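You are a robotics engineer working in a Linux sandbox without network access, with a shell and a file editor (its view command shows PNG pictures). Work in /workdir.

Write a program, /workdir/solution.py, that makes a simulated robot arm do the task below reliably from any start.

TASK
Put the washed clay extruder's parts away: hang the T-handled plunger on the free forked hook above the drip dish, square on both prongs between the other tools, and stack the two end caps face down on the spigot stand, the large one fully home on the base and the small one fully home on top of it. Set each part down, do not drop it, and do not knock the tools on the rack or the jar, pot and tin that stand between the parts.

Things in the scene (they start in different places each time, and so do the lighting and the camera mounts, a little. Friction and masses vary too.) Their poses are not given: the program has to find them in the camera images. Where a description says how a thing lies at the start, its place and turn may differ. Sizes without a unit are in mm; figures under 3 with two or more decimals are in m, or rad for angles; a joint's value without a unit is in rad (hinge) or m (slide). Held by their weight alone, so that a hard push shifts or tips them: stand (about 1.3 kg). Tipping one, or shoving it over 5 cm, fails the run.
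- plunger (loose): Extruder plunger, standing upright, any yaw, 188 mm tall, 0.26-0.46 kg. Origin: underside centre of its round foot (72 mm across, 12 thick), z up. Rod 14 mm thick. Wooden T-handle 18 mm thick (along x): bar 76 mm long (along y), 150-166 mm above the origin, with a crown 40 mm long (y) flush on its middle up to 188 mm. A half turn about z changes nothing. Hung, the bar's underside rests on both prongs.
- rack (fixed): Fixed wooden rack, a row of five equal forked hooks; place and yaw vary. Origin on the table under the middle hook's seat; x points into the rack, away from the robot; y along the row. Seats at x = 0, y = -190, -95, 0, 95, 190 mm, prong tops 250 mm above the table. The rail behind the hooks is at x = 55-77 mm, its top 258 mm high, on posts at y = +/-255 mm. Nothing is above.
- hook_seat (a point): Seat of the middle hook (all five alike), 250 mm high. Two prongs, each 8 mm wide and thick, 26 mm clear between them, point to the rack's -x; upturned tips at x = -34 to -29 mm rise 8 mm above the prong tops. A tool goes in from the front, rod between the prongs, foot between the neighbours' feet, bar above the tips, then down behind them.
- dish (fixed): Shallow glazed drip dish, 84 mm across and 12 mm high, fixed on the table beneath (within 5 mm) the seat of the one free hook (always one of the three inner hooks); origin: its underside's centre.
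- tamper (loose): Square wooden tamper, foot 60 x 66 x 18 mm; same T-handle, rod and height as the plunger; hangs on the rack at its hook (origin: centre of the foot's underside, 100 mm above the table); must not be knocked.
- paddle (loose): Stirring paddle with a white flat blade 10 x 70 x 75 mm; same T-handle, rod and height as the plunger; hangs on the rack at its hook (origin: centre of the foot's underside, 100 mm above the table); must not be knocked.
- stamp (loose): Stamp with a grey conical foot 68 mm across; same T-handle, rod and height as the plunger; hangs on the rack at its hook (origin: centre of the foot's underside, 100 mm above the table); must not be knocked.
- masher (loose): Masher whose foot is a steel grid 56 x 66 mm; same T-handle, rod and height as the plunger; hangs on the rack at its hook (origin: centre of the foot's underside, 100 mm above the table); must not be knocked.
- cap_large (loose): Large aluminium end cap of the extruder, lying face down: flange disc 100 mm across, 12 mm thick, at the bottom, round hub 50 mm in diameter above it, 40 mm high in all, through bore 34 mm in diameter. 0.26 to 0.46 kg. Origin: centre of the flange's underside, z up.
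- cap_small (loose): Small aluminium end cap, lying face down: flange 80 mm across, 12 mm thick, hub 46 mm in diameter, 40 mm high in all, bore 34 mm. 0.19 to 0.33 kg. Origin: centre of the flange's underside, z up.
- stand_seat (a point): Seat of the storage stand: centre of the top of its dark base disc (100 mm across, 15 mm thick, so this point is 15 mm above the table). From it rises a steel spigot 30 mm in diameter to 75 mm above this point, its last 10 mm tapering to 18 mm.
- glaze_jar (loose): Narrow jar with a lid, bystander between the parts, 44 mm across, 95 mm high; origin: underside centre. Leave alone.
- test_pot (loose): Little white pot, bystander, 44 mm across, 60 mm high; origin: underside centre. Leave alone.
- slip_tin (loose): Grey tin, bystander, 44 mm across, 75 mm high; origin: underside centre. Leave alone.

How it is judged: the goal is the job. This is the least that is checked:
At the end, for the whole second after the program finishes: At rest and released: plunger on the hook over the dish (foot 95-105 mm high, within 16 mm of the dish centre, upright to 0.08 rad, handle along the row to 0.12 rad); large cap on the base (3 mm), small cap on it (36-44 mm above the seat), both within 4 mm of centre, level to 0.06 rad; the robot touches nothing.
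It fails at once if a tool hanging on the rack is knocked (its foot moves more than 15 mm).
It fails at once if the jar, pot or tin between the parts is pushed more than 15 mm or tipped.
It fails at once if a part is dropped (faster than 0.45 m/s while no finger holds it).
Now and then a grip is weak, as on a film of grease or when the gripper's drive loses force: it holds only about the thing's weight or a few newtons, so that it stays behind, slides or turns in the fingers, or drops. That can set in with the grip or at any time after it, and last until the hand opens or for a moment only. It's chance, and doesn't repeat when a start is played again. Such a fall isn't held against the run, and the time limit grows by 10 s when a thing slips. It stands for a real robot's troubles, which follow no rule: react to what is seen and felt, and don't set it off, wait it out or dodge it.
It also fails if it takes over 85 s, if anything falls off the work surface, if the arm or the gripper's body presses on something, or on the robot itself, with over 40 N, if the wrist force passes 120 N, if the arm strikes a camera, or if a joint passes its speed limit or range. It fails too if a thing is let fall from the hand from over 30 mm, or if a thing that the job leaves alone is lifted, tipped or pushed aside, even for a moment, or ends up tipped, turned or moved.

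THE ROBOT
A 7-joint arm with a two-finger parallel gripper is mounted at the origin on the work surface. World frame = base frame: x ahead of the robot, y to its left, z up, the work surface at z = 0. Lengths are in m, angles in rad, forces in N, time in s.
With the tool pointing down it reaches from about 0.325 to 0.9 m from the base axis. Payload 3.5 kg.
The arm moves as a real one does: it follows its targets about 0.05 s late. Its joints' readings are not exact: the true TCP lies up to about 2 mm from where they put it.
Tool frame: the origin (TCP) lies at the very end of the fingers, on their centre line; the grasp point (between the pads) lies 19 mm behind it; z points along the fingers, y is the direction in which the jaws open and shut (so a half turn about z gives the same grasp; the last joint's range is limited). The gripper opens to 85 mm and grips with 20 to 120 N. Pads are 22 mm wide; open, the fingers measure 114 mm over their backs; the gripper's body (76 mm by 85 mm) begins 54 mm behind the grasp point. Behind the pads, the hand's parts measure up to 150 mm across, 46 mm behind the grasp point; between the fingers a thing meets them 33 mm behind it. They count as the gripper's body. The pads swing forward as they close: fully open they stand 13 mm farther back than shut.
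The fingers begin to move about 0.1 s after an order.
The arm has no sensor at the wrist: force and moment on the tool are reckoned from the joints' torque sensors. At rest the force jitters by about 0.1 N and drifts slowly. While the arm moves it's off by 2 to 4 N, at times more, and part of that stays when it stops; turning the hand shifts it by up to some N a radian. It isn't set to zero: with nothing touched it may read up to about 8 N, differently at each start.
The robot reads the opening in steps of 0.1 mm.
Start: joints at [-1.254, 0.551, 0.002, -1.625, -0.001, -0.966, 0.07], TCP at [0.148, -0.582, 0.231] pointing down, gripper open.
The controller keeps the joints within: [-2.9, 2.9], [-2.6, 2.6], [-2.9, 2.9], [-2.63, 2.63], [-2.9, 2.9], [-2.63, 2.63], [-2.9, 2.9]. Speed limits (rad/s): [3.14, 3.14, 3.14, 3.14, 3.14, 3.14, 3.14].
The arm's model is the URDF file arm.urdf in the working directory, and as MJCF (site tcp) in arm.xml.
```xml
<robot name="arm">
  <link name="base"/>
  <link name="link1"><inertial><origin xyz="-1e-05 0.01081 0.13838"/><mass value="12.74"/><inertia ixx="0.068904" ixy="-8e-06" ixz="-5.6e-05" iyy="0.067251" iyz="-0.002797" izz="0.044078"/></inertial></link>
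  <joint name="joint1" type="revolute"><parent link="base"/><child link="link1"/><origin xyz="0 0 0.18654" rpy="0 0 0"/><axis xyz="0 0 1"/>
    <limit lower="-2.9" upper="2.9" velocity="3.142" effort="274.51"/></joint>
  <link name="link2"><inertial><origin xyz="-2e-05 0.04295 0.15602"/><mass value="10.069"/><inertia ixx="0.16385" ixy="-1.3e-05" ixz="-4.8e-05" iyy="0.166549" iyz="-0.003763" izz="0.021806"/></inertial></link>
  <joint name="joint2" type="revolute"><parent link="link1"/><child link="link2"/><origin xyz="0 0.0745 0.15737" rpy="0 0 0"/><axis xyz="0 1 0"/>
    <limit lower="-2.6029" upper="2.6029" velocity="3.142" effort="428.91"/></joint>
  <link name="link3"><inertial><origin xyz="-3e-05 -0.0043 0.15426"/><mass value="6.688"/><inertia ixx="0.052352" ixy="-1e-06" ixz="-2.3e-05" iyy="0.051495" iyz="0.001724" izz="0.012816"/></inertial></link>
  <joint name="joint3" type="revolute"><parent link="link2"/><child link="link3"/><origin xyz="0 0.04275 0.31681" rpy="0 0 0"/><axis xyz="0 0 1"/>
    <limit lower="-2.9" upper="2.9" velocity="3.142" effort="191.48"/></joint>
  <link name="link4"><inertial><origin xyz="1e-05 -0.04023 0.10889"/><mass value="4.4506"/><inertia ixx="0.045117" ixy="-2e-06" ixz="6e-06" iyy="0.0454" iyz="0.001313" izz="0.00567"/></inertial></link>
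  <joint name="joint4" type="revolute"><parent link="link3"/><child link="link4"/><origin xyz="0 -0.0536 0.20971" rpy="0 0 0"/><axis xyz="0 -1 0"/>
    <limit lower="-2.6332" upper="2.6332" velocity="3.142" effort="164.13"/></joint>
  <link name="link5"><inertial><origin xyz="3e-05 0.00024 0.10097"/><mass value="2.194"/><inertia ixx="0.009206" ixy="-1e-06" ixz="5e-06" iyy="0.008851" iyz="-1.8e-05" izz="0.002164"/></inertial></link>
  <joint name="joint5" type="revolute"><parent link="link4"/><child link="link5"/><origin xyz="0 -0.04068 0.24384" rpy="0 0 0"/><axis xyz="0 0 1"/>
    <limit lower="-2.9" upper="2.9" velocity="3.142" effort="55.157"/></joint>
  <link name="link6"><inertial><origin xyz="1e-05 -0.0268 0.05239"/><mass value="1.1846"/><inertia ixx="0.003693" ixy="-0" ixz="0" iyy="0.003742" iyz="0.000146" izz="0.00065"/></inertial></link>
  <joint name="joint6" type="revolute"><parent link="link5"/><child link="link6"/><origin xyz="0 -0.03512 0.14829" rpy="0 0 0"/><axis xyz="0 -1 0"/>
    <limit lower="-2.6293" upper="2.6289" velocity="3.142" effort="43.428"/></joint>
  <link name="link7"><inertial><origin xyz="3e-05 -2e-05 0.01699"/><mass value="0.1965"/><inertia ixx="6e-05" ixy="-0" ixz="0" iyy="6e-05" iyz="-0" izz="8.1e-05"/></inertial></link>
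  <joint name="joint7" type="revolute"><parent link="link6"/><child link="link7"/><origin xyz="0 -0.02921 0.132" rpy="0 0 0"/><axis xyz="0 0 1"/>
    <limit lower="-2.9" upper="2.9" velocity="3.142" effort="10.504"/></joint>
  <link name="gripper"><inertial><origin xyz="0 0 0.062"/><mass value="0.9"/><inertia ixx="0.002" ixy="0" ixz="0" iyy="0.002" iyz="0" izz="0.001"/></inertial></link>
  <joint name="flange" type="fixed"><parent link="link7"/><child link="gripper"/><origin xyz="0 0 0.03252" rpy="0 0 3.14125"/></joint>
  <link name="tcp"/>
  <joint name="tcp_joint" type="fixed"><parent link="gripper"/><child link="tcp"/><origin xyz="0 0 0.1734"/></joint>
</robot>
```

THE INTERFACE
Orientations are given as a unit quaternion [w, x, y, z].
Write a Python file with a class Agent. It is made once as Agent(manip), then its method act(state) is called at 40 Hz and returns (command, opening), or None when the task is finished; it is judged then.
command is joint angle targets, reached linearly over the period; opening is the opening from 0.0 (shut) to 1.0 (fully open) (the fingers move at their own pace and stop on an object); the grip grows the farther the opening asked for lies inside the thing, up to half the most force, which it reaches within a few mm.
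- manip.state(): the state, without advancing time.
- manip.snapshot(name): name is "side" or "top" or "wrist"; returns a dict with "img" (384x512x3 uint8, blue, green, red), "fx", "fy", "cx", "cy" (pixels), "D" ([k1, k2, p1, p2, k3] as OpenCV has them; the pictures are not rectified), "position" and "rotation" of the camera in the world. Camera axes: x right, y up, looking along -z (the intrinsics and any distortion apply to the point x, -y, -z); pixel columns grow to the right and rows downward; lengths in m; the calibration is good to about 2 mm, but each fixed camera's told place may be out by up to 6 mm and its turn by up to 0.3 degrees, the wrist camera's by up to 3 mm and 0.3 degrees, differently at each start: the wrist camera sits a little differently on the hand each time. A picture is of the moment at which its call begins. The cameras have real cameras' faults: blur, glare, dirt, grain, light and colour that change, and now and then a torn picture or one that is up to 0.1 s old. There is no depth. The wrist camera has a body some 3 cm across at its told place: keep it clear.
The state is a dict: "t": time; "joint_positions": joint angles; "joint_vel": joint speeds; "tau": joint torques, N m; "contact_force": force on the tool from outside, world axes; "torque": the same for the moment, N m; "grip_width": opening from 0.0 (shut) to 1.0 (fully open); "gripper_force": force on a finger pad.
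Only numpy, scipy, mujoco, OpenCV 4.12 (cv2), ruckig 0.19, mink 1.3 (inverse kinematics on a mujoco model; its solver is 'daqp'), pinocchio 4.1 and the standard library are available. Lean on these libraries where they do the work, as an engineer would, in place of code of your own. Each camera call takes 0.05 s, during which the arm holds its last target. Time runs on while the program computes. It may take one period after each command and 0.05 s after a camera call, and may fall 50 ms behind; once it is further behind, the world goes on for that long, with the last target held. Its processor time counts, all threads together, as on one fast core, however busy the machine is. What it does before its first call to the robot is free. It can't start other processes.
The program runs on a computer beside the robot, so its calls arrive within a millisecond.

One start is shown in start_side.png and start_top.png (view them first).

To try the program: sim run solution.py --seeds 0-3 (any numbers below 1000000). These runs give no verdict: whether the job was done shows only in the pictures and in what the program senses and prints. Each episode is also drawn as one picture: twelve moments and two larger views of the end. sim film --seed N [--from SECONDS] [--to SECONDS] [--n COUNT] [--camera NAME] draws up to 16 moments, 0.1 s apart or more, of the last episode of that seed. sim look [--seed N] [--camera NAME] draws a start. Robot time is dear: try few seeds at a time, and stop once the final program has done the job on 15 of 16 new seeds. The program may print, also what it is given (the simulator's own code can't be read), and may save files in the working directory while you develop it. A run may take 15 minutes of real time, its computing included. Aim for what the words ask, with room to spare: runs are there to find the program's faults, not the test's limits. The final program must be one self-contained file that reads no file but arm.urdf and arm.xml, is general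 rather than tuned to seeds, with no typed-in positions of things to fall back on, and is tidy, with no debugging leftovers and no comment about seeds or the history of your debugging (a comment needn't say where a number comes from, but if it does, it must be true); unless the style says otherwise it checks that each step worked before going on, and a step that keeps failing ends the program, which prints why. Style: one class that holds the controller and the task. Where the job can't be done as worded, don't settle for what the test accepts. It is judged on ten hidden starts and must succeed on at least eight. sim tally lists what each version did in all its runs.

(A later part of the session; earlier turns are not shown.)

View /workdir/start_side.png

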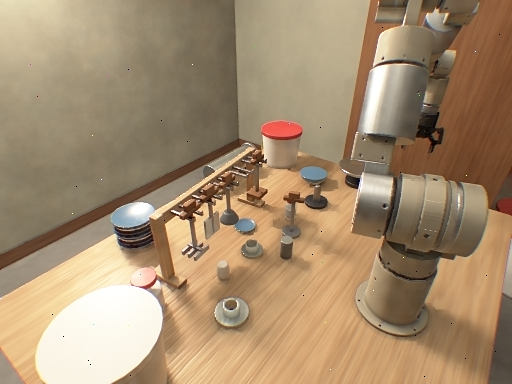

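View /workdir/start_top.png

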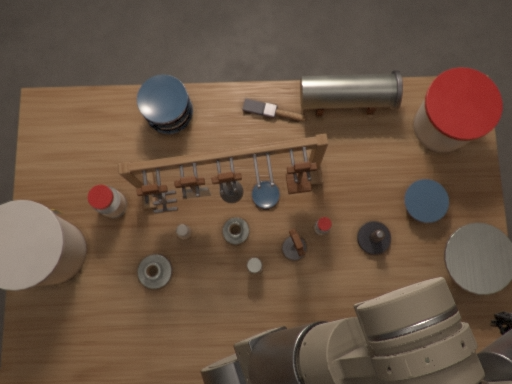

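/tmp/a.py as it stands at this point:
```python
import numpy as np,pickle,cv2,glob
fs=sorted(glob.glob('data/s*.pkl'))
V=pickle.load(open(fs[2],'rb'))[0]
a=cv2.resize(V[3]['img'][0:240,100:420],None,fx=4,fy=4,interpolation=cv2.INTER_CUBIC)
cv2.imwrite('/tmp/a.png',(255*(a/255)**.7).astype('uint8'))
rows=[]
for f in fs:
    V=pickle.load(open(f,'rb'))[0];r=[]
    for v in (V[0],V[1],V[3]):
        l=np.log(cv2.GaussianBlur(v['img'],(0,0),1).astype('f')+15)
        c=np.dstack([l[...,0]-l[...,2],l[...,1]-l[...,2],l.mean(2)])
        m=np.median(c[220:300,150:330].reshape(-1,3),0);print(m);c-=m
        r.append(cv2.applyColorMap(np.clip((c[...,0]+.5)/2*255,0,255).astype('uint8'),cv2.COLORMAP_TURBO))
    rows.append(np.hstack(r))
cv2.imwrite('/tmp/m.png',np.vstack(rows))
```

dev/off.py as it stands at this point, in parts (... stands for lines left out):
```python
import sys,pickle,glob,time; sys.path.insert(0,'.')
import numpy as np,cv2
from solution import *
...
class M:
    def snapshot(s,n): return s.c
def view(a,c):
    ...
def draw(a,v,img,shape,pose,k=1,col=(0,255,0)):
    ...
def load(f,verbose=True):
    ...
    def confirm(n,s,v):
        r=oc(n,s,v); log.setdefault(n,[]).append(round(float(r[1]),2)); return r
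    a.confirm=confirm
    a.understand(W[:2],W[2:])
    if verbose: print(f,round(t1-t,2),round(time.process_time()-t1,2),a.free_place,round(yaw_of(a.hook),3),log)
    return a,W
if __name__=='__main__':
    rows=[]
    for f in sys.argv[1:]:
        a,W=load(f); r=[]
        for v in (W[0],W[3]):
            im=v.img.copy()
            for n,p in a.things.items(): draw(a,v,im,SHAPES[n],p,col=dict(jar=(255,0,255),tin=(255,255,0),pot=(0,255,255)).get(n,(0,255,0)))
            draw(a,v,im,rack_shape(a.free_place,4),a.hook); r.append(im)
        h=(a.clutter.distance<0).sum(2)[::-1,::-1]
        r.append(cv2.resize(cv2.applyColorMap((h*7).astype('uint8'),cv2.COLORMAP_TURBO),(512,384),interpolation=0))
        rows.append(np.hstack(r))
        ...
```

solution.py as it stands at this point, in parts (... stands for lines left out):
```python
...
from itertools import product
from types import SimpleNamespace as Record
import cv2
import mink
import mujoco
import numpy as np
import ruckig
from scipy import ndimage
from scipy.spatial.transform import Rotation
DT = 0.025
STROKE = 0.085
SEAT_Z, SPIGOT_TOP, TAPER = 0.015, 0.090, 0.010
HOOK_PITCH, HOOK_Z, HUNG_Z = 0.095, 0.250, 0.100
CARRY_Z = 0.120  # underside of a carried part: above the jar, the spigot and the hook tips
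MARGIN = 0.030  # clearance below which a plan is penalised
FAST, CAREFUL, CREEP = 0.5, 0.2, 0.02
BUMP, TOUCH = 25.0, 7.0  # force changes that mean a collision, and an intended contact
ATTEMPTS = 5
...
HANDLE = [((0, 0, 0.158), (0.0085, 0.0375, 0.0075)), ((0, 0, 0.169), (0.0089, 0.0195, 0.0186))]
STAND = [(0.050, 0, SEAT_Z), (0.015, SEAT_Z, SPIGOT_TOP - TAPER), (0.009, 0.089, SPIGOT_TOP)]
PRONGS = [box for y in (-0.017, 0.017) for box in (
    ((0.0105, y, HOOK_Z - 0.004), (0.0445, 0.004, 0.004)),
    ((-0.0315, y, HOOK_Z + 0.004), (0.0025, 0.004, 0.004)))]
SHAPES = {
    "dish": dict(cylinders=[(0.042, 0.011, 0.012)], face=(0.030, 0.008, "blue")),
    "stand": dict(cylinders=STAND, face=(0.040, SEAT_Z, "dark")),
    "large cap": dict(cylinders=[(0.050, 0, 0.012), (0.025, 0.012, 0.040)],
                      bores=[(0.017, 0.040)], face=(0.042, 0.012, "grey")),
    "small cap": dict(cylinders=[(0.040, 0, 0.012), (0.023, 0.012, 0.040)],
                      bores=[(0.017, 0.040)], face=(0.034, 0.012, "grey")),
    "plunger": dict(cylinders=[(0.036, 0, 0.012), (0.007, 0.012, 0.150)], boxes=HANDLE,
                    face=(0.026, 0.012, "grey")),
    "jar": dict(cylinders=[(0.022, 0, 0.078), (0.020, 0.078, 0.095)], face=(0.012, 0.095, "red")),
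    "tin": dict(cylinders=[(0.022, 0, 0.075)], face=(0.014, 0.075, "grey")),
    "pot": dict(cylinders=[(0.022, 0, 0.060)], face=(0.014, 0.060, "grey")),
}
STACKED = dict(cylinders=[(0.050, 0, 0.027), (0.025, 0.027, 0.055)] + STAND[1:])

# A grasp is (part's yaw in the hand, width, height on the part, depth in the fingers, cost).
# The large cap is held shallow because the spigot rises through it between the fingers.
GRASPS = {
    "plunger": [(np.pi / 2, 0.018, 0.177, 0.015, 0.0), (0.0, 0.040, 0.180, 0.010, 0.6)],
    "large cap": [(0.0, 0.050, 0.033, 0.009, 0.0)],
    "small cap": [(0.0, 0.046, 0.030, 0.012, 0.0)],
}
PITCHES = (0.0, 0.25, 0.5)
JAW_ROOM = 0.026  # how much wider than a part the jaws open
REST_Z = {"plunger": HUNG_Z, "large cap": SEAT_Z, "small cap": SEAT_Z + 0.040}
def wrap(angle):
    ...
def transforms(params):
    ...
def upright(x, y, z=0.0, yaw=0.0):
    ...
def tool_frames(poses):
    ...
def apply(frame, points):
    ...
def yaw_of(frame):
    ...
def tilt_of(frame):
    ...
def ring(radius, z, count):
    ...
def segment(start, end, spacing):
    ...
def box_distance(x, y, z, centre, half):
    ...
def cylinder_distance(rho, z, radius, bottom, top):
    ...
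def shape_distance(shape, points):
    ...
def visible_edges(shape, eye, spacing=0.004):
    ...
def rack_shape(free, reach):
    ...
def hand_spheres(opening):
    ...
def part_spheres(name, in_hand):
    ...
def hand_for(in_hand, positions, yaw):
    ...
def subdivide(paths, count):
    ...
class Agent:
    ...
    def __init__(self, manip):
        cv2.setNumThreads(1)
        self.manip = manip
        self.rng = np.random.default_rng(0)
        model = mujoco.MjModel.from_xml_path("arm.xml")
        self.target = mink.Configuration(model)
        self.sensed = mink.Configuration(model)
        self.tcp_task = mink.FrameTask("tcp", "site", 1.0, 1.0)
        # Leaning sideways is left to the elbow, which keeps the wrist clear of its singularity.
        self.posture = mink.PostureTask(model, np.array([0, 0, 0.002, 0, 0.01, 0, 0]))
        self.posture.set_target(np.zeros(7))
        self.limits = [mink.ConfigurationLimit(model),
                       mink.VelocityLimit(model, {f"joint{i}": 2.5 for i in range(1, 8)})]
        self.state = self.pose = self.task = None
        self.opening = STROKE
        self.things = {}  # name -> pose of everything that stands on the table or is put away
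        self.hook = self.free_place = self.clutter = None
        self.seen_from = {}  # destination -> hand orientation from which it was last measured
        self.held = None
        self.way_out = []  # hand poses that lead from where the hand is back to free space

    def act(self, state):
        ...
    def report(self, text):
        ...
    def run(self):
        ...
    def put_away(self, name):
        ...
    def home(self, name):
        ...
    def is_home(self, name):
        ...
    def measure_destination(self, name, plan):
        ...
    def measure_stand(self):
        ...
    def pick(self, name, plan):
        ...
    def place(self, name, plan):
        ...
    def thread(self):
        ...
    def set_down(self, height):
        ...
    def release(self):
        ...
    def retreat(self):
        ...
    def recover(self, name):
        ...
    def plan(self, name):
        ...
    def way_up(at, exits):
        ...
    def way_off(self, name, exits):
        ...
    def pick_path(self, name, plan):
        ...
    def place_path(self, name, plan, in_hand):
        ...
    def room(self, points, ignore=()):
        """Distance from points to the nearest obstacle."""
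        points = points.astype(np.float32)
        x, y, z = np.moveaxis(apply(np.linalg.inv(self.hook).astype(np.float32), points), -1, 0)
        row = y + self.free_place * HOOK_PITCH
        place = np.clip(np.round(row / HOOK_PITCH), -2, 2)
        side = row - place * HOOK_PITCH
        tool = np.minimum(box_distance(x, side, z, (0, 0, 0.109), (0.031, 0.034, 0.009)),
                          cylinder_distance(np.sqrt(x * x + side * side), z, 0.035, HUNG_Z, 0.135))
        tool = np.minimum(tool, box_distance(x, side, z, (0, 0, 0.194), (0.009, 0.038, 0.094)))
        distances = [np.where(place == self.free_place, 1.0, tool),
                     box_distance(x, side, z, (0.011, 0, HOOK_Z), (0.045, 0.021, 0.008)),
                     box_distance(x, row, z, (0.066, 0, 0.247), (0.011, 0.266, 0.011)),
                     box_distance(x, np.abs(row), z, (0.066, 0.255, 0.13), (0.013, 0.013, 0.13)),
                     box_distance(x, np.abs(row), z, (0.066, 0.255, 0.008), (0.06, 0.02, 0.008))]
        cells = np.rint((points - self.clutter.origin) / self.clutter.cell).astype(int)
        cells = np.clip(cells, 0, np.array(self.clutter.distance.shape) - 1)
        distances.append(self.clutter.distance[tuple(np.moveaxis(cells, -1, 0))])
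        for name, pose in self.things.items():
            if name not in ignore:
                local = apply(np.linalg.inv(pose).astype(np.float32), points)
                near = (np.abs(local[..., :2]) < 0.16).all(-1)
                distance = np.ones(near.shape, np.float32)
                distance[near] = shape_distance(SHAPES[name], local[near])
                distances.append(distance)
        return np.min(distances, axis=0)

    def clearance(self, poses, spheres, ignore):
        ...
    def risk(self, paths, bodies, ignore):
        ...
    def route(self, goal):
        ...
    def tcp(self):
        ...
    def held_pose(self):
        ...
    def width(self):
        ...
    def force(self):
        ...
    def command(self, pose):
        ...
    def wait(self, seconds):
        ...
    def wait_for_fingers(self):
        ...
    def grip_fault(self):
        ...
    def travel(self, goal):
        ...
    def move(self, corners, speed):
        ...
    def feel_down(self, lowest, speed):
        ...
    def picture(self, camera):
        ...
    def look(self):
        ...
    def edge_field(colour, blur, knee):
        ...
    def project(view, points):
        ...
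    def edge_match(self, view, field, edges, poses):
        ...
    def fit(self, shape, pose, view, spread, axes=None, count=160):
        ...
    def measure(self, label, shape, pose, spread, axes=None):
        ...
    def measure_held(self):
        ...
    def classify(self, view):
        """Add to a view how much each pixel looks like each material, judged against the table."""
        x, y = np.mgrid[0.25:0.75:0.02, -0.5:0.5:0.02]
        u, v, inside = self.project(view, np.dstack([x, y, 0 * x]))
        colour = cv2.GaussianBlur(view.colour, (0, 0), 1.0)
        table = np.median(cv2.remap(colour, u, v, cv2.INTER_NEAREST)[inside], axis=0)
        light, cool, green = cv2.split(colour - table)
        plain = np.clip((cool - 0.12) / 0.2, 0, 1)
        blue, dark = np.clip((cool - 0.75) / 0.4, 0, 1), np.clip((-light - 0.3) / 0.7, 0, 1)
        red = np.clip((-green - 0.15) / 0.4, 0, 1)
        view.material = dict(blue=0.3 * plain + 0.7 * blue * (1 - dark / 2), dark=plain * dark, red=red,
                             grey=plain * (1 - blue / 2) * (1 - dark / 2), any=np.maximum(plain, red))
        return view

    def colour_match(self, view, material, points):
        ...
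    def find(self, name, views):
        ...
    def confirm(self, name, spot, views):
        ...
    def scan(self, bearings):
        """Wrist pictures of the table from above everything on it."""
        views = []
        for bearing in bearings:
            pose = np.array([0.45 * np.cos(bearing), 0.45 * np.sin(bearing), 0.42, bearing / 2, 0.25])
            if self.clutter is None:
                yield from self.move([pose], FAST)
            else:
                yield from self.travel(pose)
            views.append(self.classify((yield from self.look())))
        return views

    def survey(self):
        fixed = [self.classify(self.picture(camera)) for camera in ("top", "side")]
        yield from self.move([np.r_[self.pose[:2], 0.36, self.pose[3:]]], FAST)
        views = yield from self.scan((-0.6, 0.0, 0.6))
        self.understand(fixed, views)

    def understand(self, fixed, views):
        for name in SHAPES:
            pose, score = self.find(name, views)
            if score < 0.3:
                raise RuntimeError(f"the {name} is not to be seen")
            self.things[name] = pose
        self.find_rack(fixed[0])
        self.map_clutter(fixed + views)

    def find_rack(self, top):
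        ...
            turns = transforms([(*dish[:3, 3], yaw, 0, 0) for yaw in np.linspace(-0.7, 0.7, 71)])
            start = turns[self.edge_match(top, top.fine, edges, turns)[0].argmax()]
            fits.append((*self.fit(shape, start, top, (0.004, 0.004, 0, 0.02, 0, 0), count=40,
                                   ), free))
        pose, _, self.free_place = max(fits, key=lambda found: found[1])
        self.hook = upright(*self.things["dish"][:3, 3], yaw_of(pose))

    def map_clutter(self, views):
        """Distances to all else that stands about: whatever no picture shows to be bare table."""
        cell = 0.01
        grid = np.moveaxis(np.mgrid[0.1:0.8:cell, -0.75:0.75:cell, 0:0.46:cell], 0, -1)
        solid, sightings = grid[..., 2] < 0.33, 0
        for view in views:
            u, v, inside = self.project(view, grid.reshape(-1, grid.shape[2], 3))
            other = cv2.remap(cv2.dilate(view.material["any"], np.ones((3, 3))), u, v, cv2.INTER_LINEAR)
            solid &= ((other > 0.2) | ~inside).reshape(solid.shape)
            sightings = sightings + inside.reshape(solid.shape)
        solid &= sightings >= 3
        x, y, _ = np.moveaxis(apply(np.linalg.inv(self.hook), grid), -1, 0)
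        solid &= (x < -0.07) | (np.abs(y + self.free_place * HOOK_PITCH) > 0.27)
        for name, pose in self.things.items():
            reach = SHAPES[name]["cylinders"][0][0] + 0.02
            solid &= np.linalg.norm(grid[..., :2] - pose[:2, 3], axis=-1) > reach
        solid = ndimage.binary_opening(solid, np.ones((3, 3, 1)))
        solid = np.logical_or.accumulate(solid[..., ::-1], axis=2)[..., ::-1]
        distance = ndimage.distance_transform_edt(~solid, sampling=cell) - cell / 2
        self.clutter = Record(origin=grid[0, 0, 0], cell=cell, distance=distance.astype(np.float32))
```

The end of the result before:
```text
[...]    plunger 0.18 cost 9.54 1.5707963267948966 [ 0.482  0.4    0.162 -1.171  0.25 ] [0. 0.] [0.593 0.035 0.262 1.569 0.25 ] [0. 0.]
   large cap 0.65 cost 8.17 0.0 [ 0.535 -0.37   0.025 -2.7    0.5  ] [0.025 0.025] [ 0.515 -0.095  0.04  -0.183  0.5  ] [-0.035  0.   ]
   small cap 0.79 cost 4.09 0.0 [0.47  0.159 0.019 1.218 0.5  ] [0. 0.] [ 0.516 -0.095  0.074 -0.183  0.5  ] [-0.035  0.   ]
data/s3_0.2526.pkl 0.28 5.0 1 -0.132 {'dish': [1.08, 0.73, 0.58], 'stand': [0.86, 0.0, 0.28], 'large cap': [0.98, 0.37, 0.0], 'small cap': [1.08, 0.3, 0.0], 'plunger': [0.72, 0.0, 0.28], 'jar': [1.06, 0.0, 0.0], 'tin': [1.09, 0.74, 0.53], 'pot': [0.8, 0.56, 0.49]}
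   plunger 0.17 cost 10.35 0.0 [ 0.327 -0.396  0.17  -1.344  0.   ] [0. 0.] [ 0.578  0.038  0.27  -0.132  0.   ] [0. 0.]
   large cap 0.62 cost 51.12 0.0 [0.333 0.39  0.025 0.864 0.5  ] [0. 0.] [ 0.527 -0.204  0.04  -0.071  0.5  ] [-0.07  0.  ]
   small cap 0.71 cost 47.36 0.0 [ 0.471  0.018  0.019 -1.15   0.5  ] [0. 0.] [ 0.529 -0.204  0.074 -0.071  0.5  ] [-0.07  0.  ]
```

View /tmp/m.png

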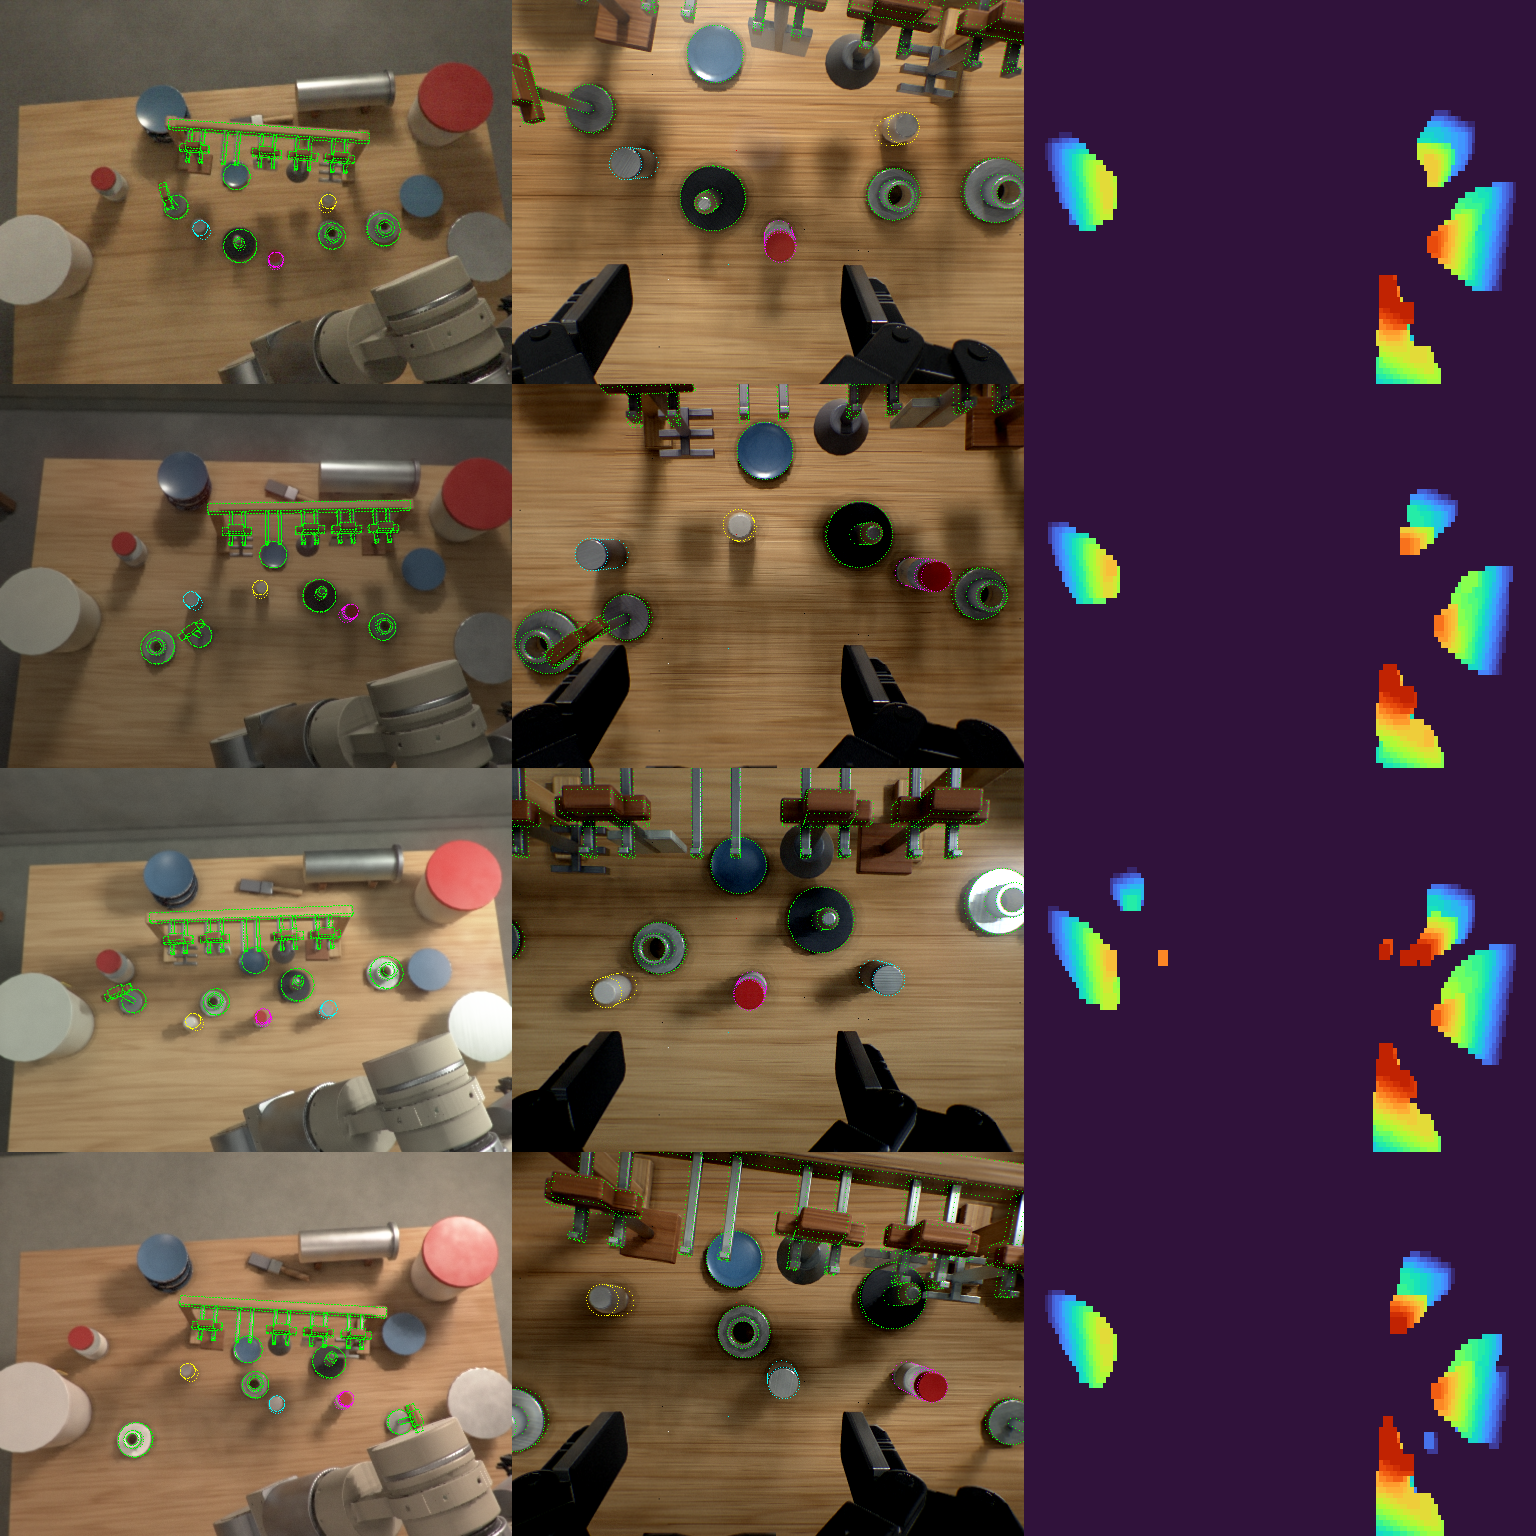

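```bash
cd /workdir; cat > /tmp/h.py <<'E'
import cv2,numpy as np,time
cv2.setNumThreads(1)
im=[]
for s in range(13,53):
    i=cv2.imread(f'/tmp/top_{s}.png')
    b,g,r=cv2.split(np.log(i.astype('f')+15))
    t=time.process_time();C=[]
    for ch in (b-r,):
        ch=cv2.GaussianBlur(ch,(0,0),1.2)
        c=cv2.HoughCircles(cv2.normalize(ch,None,0,255,cv2.NORM_MINMAX,cv2.CV_8U),cv2.HOUGH_GRADIENT,1,6,param1=40,param2=14,minRadius=10,maxRadius=50)
        C+=list(c[0])
    n=len(C)
    import sys; sys.path.insert(0,'.')
    from solution import Agent
    F=Agent.edge_field(cv2.merge([(b+g+r)/3,b-r,g-r]),1.2,.04)
    t=time.process_time()
    F=cv2.resize(F,None,fx=.5,fy=.5,interpolation=cv2.INTER_AREA)
    y,x=np.mgrid[-28:29,-28:29];rho=np.hypot(x,y);a=np.arctan2(y,x);S=[];R=np.arange(5.5,26,.7)
    for rr in R:
        w=np.maximum(1-abs(rho-rr),0);w/=w.sum()
        S.append(cv2.filter2D(F[...,0],-1,w*np.cos(2*a),borderType=0)+cv2.filter2D(F[...,1],-1,w*np.sin(2*a),borderType=0))
    S=np.array(S);m=S.max(0);pk=np.argwhere((m==cv2.dilate(m,np.ones((11,11))))&(m>.33))
    for y,x in pk: cv2.circle(i,(int(2*x),int(2*y)),int(2*R[S[:,y,x].argmax()]),(0,255,0),1); cv2.putText(i,'%d'%(m[y,x]*100),(2*int(x)-8,2*int(y)),0,.4,(0,255,255))
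    im.append(i[100:340])
print(time.process_time()-t,n)
cv2.imwrite('/tmp/m.png',np.vstack([np.hstack(im[i*4:i*4+4]) for i in range(8)]))
E
python3 /tmp/h.py
```

View /tmp/m.png

```text
1.2609399629999984 167
```

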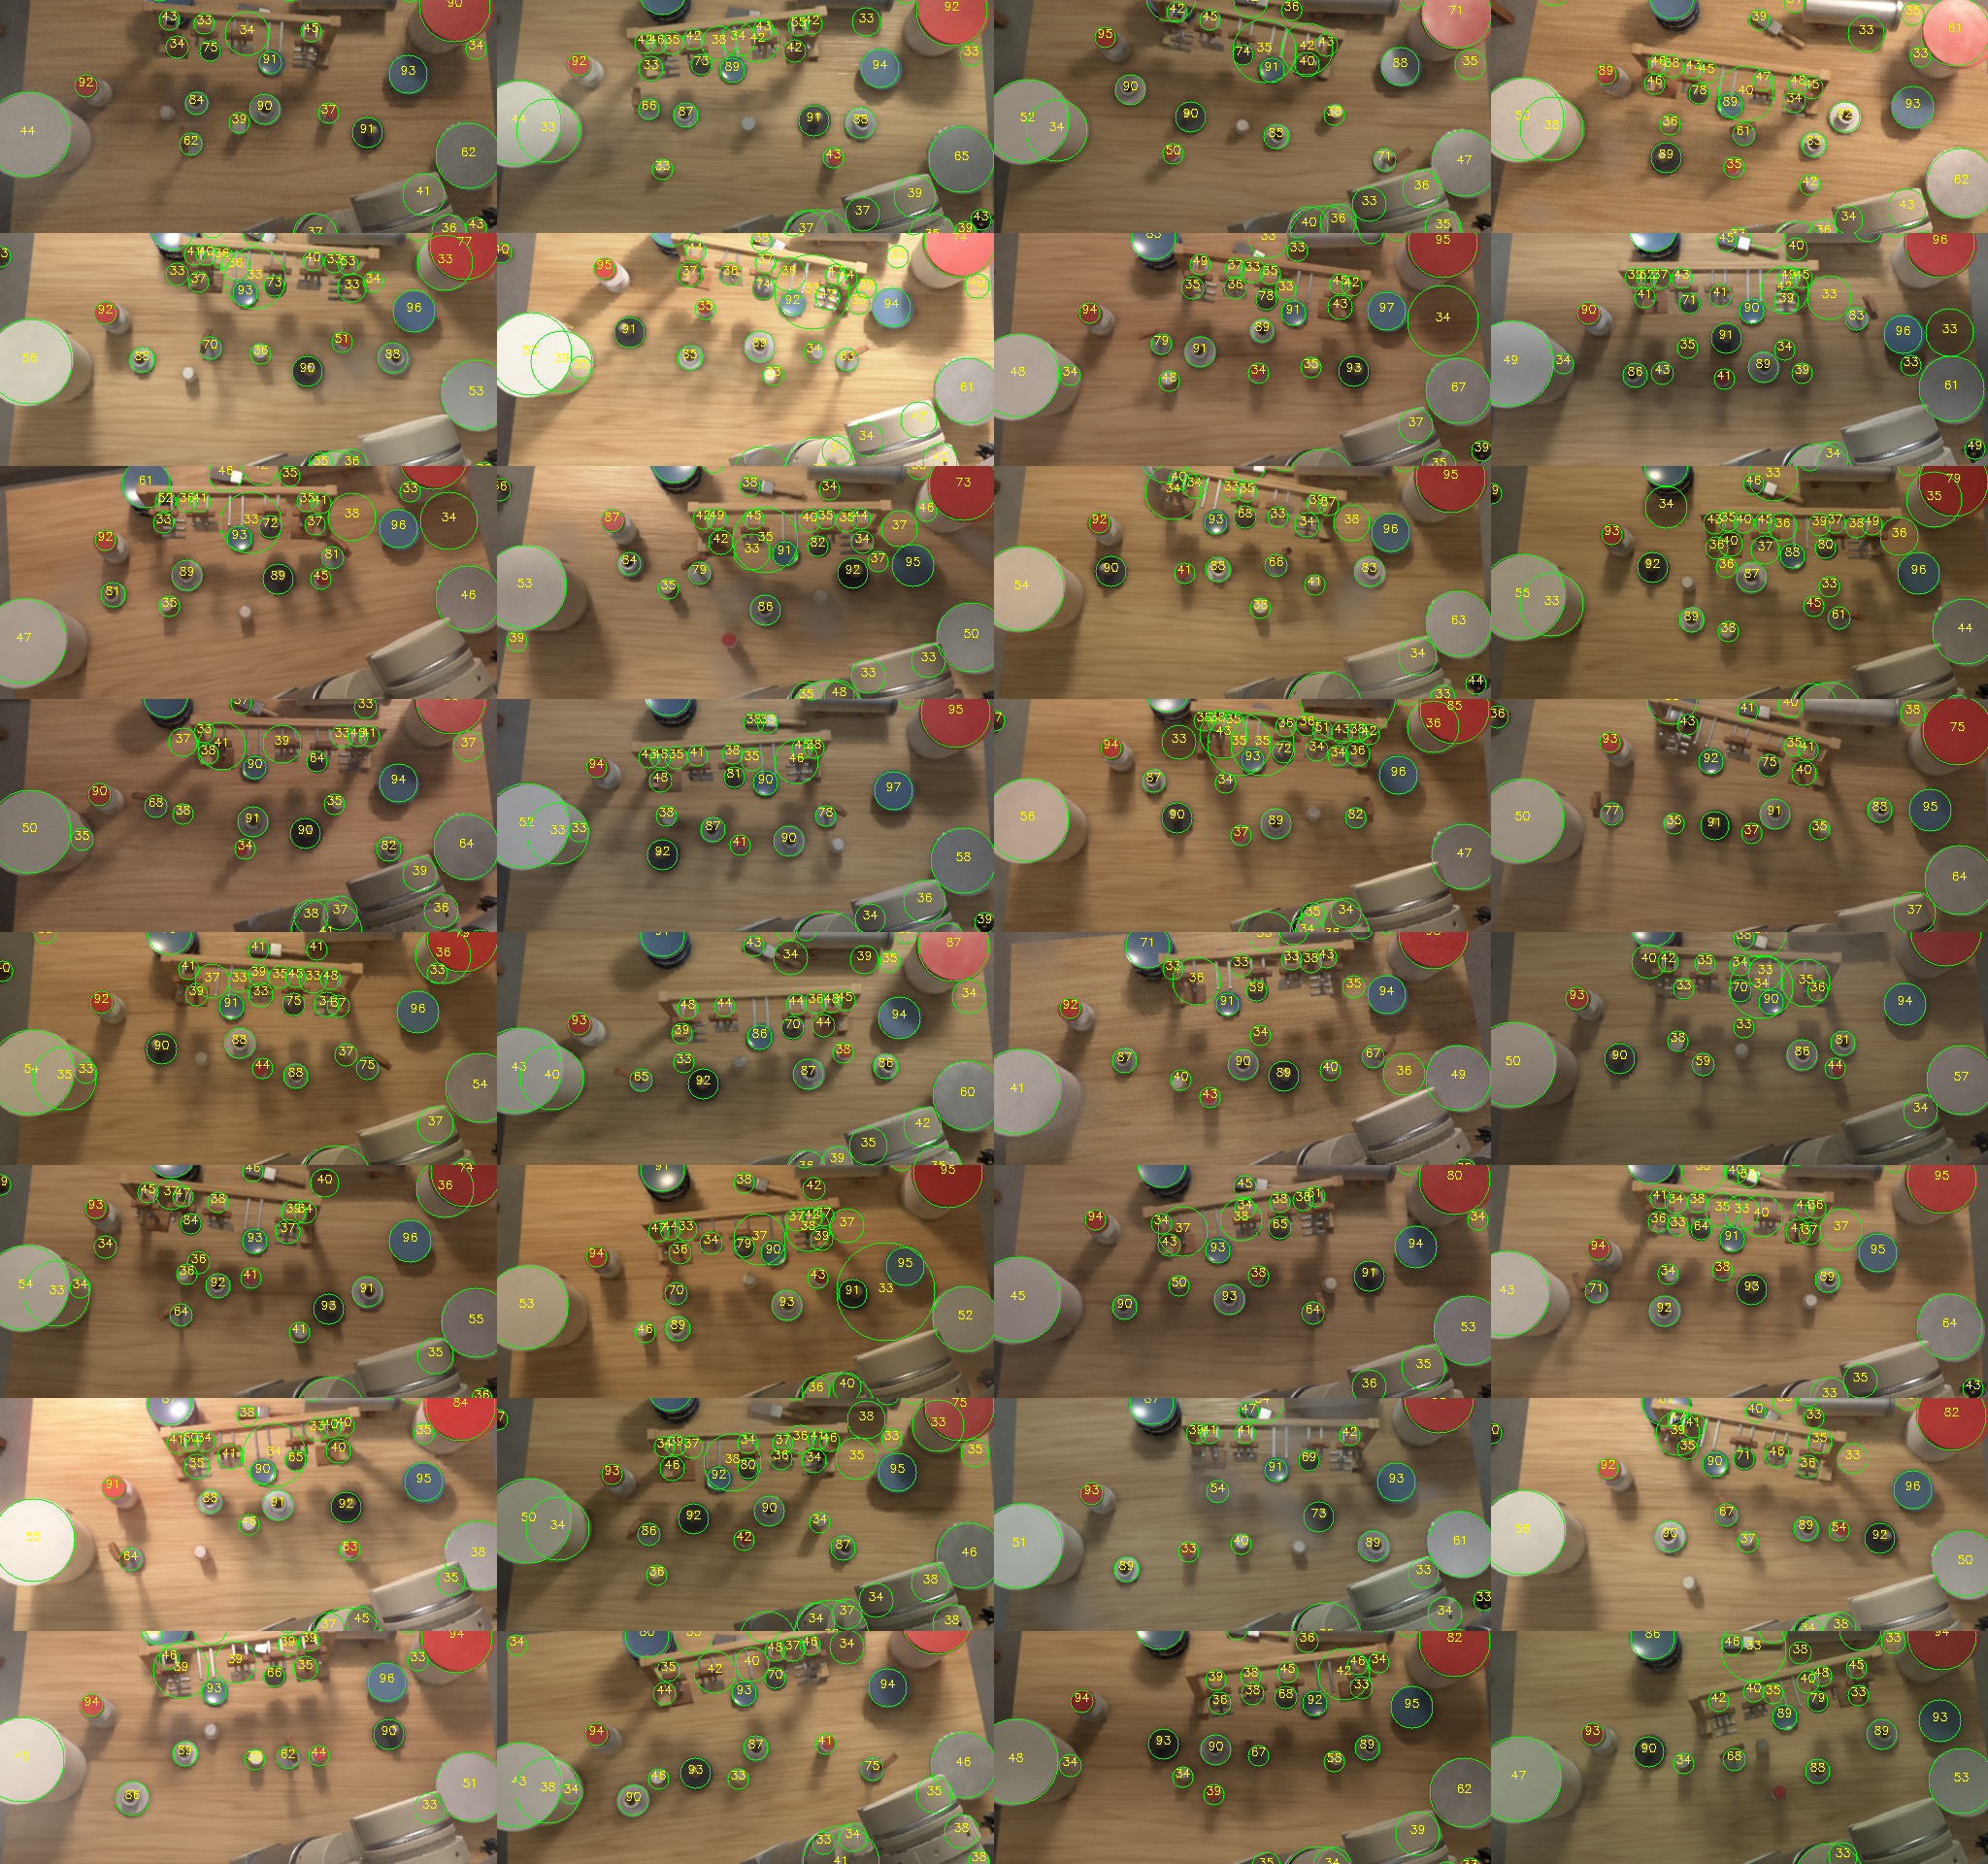

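```bash
cd /workdir; python3 - <<'E'
s=open('solution.py').read()
i=s.index('    def map_clutter')
s=s[:i]+'''    def find_clutter(self, top, others):
        """The round tubs and wheels that stand about, as upright cylinders: their lids are circles
        in the top picture, and the other pictures give the height."""
        shrink = 3
        field = cv2.resize(top.coarse, None, fx=1 / shrink, fy=1 / shrink, interpolation=cv2.INTER_AREA)
        radii, responses = np.arange(3.5, 17, 0.6), []
        for radius in radii:
            size = int(radius) + 1
            y, x = np.mgrid[-size:size + 1, -size:size + 1]
            kernel = np.maximum(1 - np.abs(np.hypot(x, y) - radius), 0) * np.exp(2j * np.arctan2(y, x))
            kernel /= np.abs(kernel).sum()
            responses.append(sum(cv2.filter2D(field[..., k], -1, part, borderType=cv2.BORDER_CONSTANT)
                                 for k, part in enumerate((kernel.real, kernel.imag))))
        best, which = np.max(responses, axis=0), np.argmax(responses, axis=0)
        self.clutter = []
        for row, column in np.argwhere((best == ndimage.maximum_filter(best, 9)) & (best > 0.3)):
            radius = radii[which[row, column]]
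            pixels = np.array([(column, row, 1), (column + radius, row, 1)])
            pixels[:, :2] = shrink * (pixels[:, :2] + 0.5) - 0.5
            ray, side = np.linalg.solve(top.projection, pixels.T).T
            depths = (np.arange(0.01, 0.34, 0.005) - top.eye[2]) / ray[2]
            centres, sizes = top.eye + np.outer(depths, ray), depths * np.linalg.norm(side - ray)
            poses = transforms(np.c_[centres, np.zeros_like(centres)])
            poses[:, :3, :3] *= sizes[:, None, None]
            match, seen = np.sum([self.edge_match(v, v.coarse, ring(1, 0, 40), poses) for v in others], 0)
            scores = match / (seen + 0.3)
            k = scores.argmax()
            if scores[k] > 0.25 and centres[k, 2] > 0.03 and self.room(centres[k][None])[0] > 0.025:
                self.clutter.append((centres[k], sizes[k] + 0.010))
'''
s=s.replace("self.map_clutter(fixed + views)","self.find_clutter(fixed[0], fixed[1:] + views)")
i=s.index('        cells = np.rint');j=s.index('        for name, pose in self.things.items():\n            if name not in ignore')
s=s[:i]+'''        for lid, radius in self.clutter:
            rho = np.hypot(points[..., 0] - float(lid[0]), points[..., 1] - float(lid[1]))
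            distances.append(cylinder_distance(rho, z, float(radius), 0, float(lid[2]) + 0.005))
'''+s[j:]
s=s.replace("self.hook = self.free_place = self.clutter = None","self.hook = self.free_place = None\n        self.clutter = []")
s=s.replace("            if self.clutter is None:\n                yield from self.move([pose]","            if self.hook is None:\n                yield from self.move([pose]")
s=s.replace('''fixed = [self.classify(self.picture(camera)) for''','''fixed = [self.picture(camera) for''')
s=s.replace(", any=np.maximum(plain, red))",")")
s=s.replace('''"pot": dict(cylinders=[(0.022, 0, 0.060)]''','''"pot": dict(cylinders=[(0.022, 0, 0.045), (0.019, 0.045, 0.060)]''')
open('solution.py','w').write(s)
s=open('dev/off.py').read()
i=s.index('        h=(a.cl');j=s.index('        rows.append')
s=s[:i]+"        print([(c.round(3),round(r,3)) for c,r in a.clutter])\n"+s[j:]
s=s.replace("(W[0],W[3])","(W[0],W[1],W[2])").replace("            draw(a,v,im,rack","            for c,rr in a.clutter: draw(a,v,im,dict(cylinders=[(rr,0,c[2])]),upright(*c[:2]),col=(0,0,255))\n            draw(a,v,im,rack")
open('dev/off.py','w').write(s)
E
export OMP_NUM_THREADS=1 OPENBLAS_NUM_THREADS=1;  python3 -m cProfile -s tottime dev/off.py data/s*.pkl | head -60
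```

View /tmp/m.png

```text
data/s0_0.2445.pkl 0.35 6.64 1 -0.163 {'dish': [1.13, 0.5, 0.61], 'stand': [1.13, 0.27, 0.25], 'large cap': [0.97, 0.37, 0.36], 'small cap': [0.98, 0.44, 0.64], 'plunger': [0.86, 0.34, 0.36], 'jar': [1.05, 0.25, 0.16], 'tin': [1.01, 0.52, 0.55], 'pot': [0.7, 0.55, 0.47]}
[(array([ 0.79 , -0.581,  0.175]), np.float64(0.112)), (array([0.855, 0.273, 0.115]), np.float64(0.084)), (array([0.651, 0.44 , 0.13 ]), np.float64(0.045)), (array([ 0.537, -0.485,  0.045]), np.float64(0.074)), (array([0.427, 0.611, 0.21 ]), np.float64(0.126))]
   plunger 0.2 cost 7.08 0.0 [0.577 0.258 0.17  1.8   0.   ] [0. 0.] [ 0.657  0.066  0.27  -0.163  0.   ] [0. 0.]
   large cap 0.73 cost 0.14 0.0 [ 0.452 -0.366  0.024 -0.381  0.   ] [0. 0.] [0.44  0.072 0.039 0.162 0.   ] [0. 0.]
   small cap 0.69 cost 3.23 0.0 [ 0.446 -0.208  0.018 -0.436  0.   ] [0. 0.] [0.44  0.072 0.073 0.162 0.   ] [0. 0.]
data/s1_0.2575.pkl 1.78 4.87 1 0.041 {'dish': [1.26, 0.58, 0.0], 'stand': [1.17, 0.19, 0.0], 'large cap': [0.96, 0.34, 0.0], 'small cap': [1.03, 0.0, 0.39], 'plunger': [0.78, 0.0, 0.34], 'jar': [1.09, 0.0, 0.34], 'tin': [0.94, 0.53, 0.46], 'pot': [0.7, 0.49, 0.61]}
[(array([0.846, 0.268, 0.12 ]), np.float64(0.084)), (array([ 0.776, -0.572,  0.2  ]), np.float64(0.109)), (array([0.605, 0.39 , 0.215]), np.float64(0.043)), (array([ 0.596, -0.463,  0.05 ]), np.float64(0.074)), (array([0.422, 0.605, 0.21 ]), np.float64(0.123))]
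   plunger 0.25 cost 7.01 0.0 [0.385 0.207 0.17  0.639 0.   ] [0. 0.] [ 0.638 -0.009  0.27   0.041  0.   ] [0. 0.]
   large cap 0.74 cost 0.06 0.0 [0.346 0.331 0.024 0.763 0.   ] [0. 0.] [ 0.513 -0.152  0.039 -1.189  0.   ] [0. 0.]
   small cap 0.77 cost 3.28 0.0 [ 0.422 -0.343  0.018 -0.983  0.   ] [0. 0.] [ 0.513 -0.152  0.073 -0.889  0.   ] [0. 0.]
data/s2_0.2330.pkl 0.31 6.18 0 -0.002 {'dish': [1.08, 0.57, 0.5], 'stand': [1.1, 0.33, 0.27], 'large cap': [0.88, 0.0, 0.4], 'small cap': [1.03, 0.0, 0.44], 'plunger': [0.73, 0.51, 0.0], 'jar': [1.09, 0.0, 0.36], 'tin': [0.95, 0.49, 0.55], 'pot': [0.82, 0.53, 0.59]}
[(array([0.841, 0.276, 0.115]), np.float64(0.079)), (array([ 0.77 , -0.562,  0.195]), np.float64(0.115)), (array([0.576, 0.442, 0.13 ]), np.float64(0.045)), (array([ 0.53 , -0.488,  0.055]), np.float64(0.073)), (array([0.417, 0.608, 0.22 ]), np.float64(0.121)), (array([ 0.361, -0.602,  0.09 ]), np.float64(0.106))]
   plunger 0.2 cost 7.36 0.0 [0.481 0.404 0.17  0.4   0.   ] [0. 0.] [ 0.593  0.031  0.27  -0.002  0.   ] [0. 0.]
   large cap 0.68 cost 13.64 0.0 [ 0.54  -0.373  0.025 -1.2    0.5  ] [-0.049  0.049] [ 0.515 -0.095  0.04  -0.183  0.5  ] [-0.035  0.   ]
   small cap 0.75 cost 4.10 0.0 [0.47  0.159 0.019 1.218 0.5  ] [0. 0.] [ 0.516 -0.095  0.074 -0.183  0.5  ] [-0.035  0.   ]
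data/s3_0.2526.pkl 0.22 5.76 1 -0.133 {'dish': [1.08, 0.73, 0.58], 'stand': [0.86, 0.0, 0.28], 'large cap': [0.98, 0.37, 0.0], 'small cap': [1.08, 0.3, 0.0], 'plunger': [0.72, 0.0, 0.28], 'jar': [1.06, 0.0, 0.0], 'tin': [1.09, 0.74, 0.53], 'pot': [0.81, 0.42, 0.57]}
[(array([ 0.768, -0.569,  0.2  ]), np.float64(0.114)), (array([0.849, 0.269, 0.11 ]), np.float64(0.084)), (array([ 0.585, -0.428,  0.05 ]), np.float64(0.074)), (array([0.621, 0.505, 0.135]), np.float64(0.045)), (array([ 0.36 , -0.614,  0.1  ]), np.float64(0.11)), (array([0.426, 0.613, 0.21 ]), np.float64(0.125))]
   plunger 0.19 cost 7.03 0.0 [ 0.327 -0.396  0.17  -1.344  0.   ] [0. 0.] [ 0.578  0.038  0.27  -0.133  0.   ] [0. 0.]
   large cap 0.67 cost 51.45 0.0 [0.333 0.39  0.025 0.864 0.5  ] [0. 0.] [ 0.527 -0.204  0.04  -0.071  0.5  ] [-0.07  0.  ]
   small cap 0.78 cost 47.43 0.0 [ 0.471  0.018  0.019 -1.15   0.5  ] [0. 0.] [ 0.529 -0.204  0.074 -0.071  0.5  ] [-0.07  0.  ]
         2666475 function calls (2622210 primitive calls) in 39.372 seconds

   Ordered by: internal time

   ncalls  tottime  percall  cumtime  percall filename:lineno(function)
     2514    7.178    0.003    7.553    0.003 solution.py:624(project)
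     4892    4.270    0.001    4.312    0.001 solution.py:91(apply)
     1777    2.383    0.001   11.695    0.007 solution.py:633(edge_match)
     3469    2.378    0.001    2.496    0.001 solution.py:70(transforms)
    13689    1.817    0.000    1.817    0.000 {method 'reduce' of 'numpy.ufunc' objects}
      184    1.697    0.009    1.697    0.009 {filter2D}
     2720    1.607    0.001    2.916    0.001 solution.py:118(box_distance)
      225    1.438    0.006    5.244    0.023 solution.py:443(room)
       40    1.400    0.035    2.059    0.051 solution.py:615(edge_field)
     2052    1.387    0.001    1.387    0.001 {remap}
    10880    1.308    0.000    1.308    0.000 solution.py:119(<genexpr>)
53396/26708    0.716    0.000    1.071    0.000 numeric.py:1219(roll)
    10765    0.664    0.000    0.664    0.000 {method 'astype' of 'numpy.ndarray' objects}
     4759    0.645    0.000    0.645    0.000 solution.py:124(cylinder_distance)
      370    0.571    0.002    6.991    0.019 solution.py:138(visible_edges)
       32    0.542    0.017   16.112    0.504 solution.py:694(find)
    15584    0.529    0.000    0.712    0.000 _index_tricks_impl.py:344(__getitem__)
    13718    0.399    0.000    1.842    0.000 solution.py:110(segment)
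   105280    0.373    0.000    0.373    0.000 {built-in method builtins.round}
       80    0.367    0.005    0.367    0.005 {Sobel}
      898    0.296    0.000    0.296    0.000 {method 'read' of '_io.BufferedReader' objects}
       60    0.270    0.004    0.270    0.004 {GaussianBlur}
    85/82    0.269    0.003    0.280    0.003 {built-in method _imp.create_dynamic}
      175    0.266    0.002    6.844    0.039 solution.py:642(fit)
     1930    0.229    0.000    3.771    0.002 solution.py:130(shape_distance)
        1    0.210    0.210    0.210    0.210 {imwrite}
      174    0.204    0.001    3.289    0.019 off.py:9(draw)
       40    0.193    0.005    0.193    0.005 {undistort}
    27870    0.188    0.000    0.356    0.000 _linalg.py:2623(norm)
    31118    0.187    0.000    0.276    0.000 numeric.py:1420(normalize_axis_tuple)
    13742    0.164    0.000    0.294    0.000 _shape_base_impl.py:1211(tile)
       20    0.153    0.008    0.297    0.015 solution.py:676(classify)
     7109    0.147    0.000    0.547    0.000 _methods.py:117(_mean)
      490    0.147    0.000    0.147    0.000 {built-in method marshal.loads}
    85/68    0.143    0.002    0.288    0.004 {built-in method _imp.exec_dynamic}
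```

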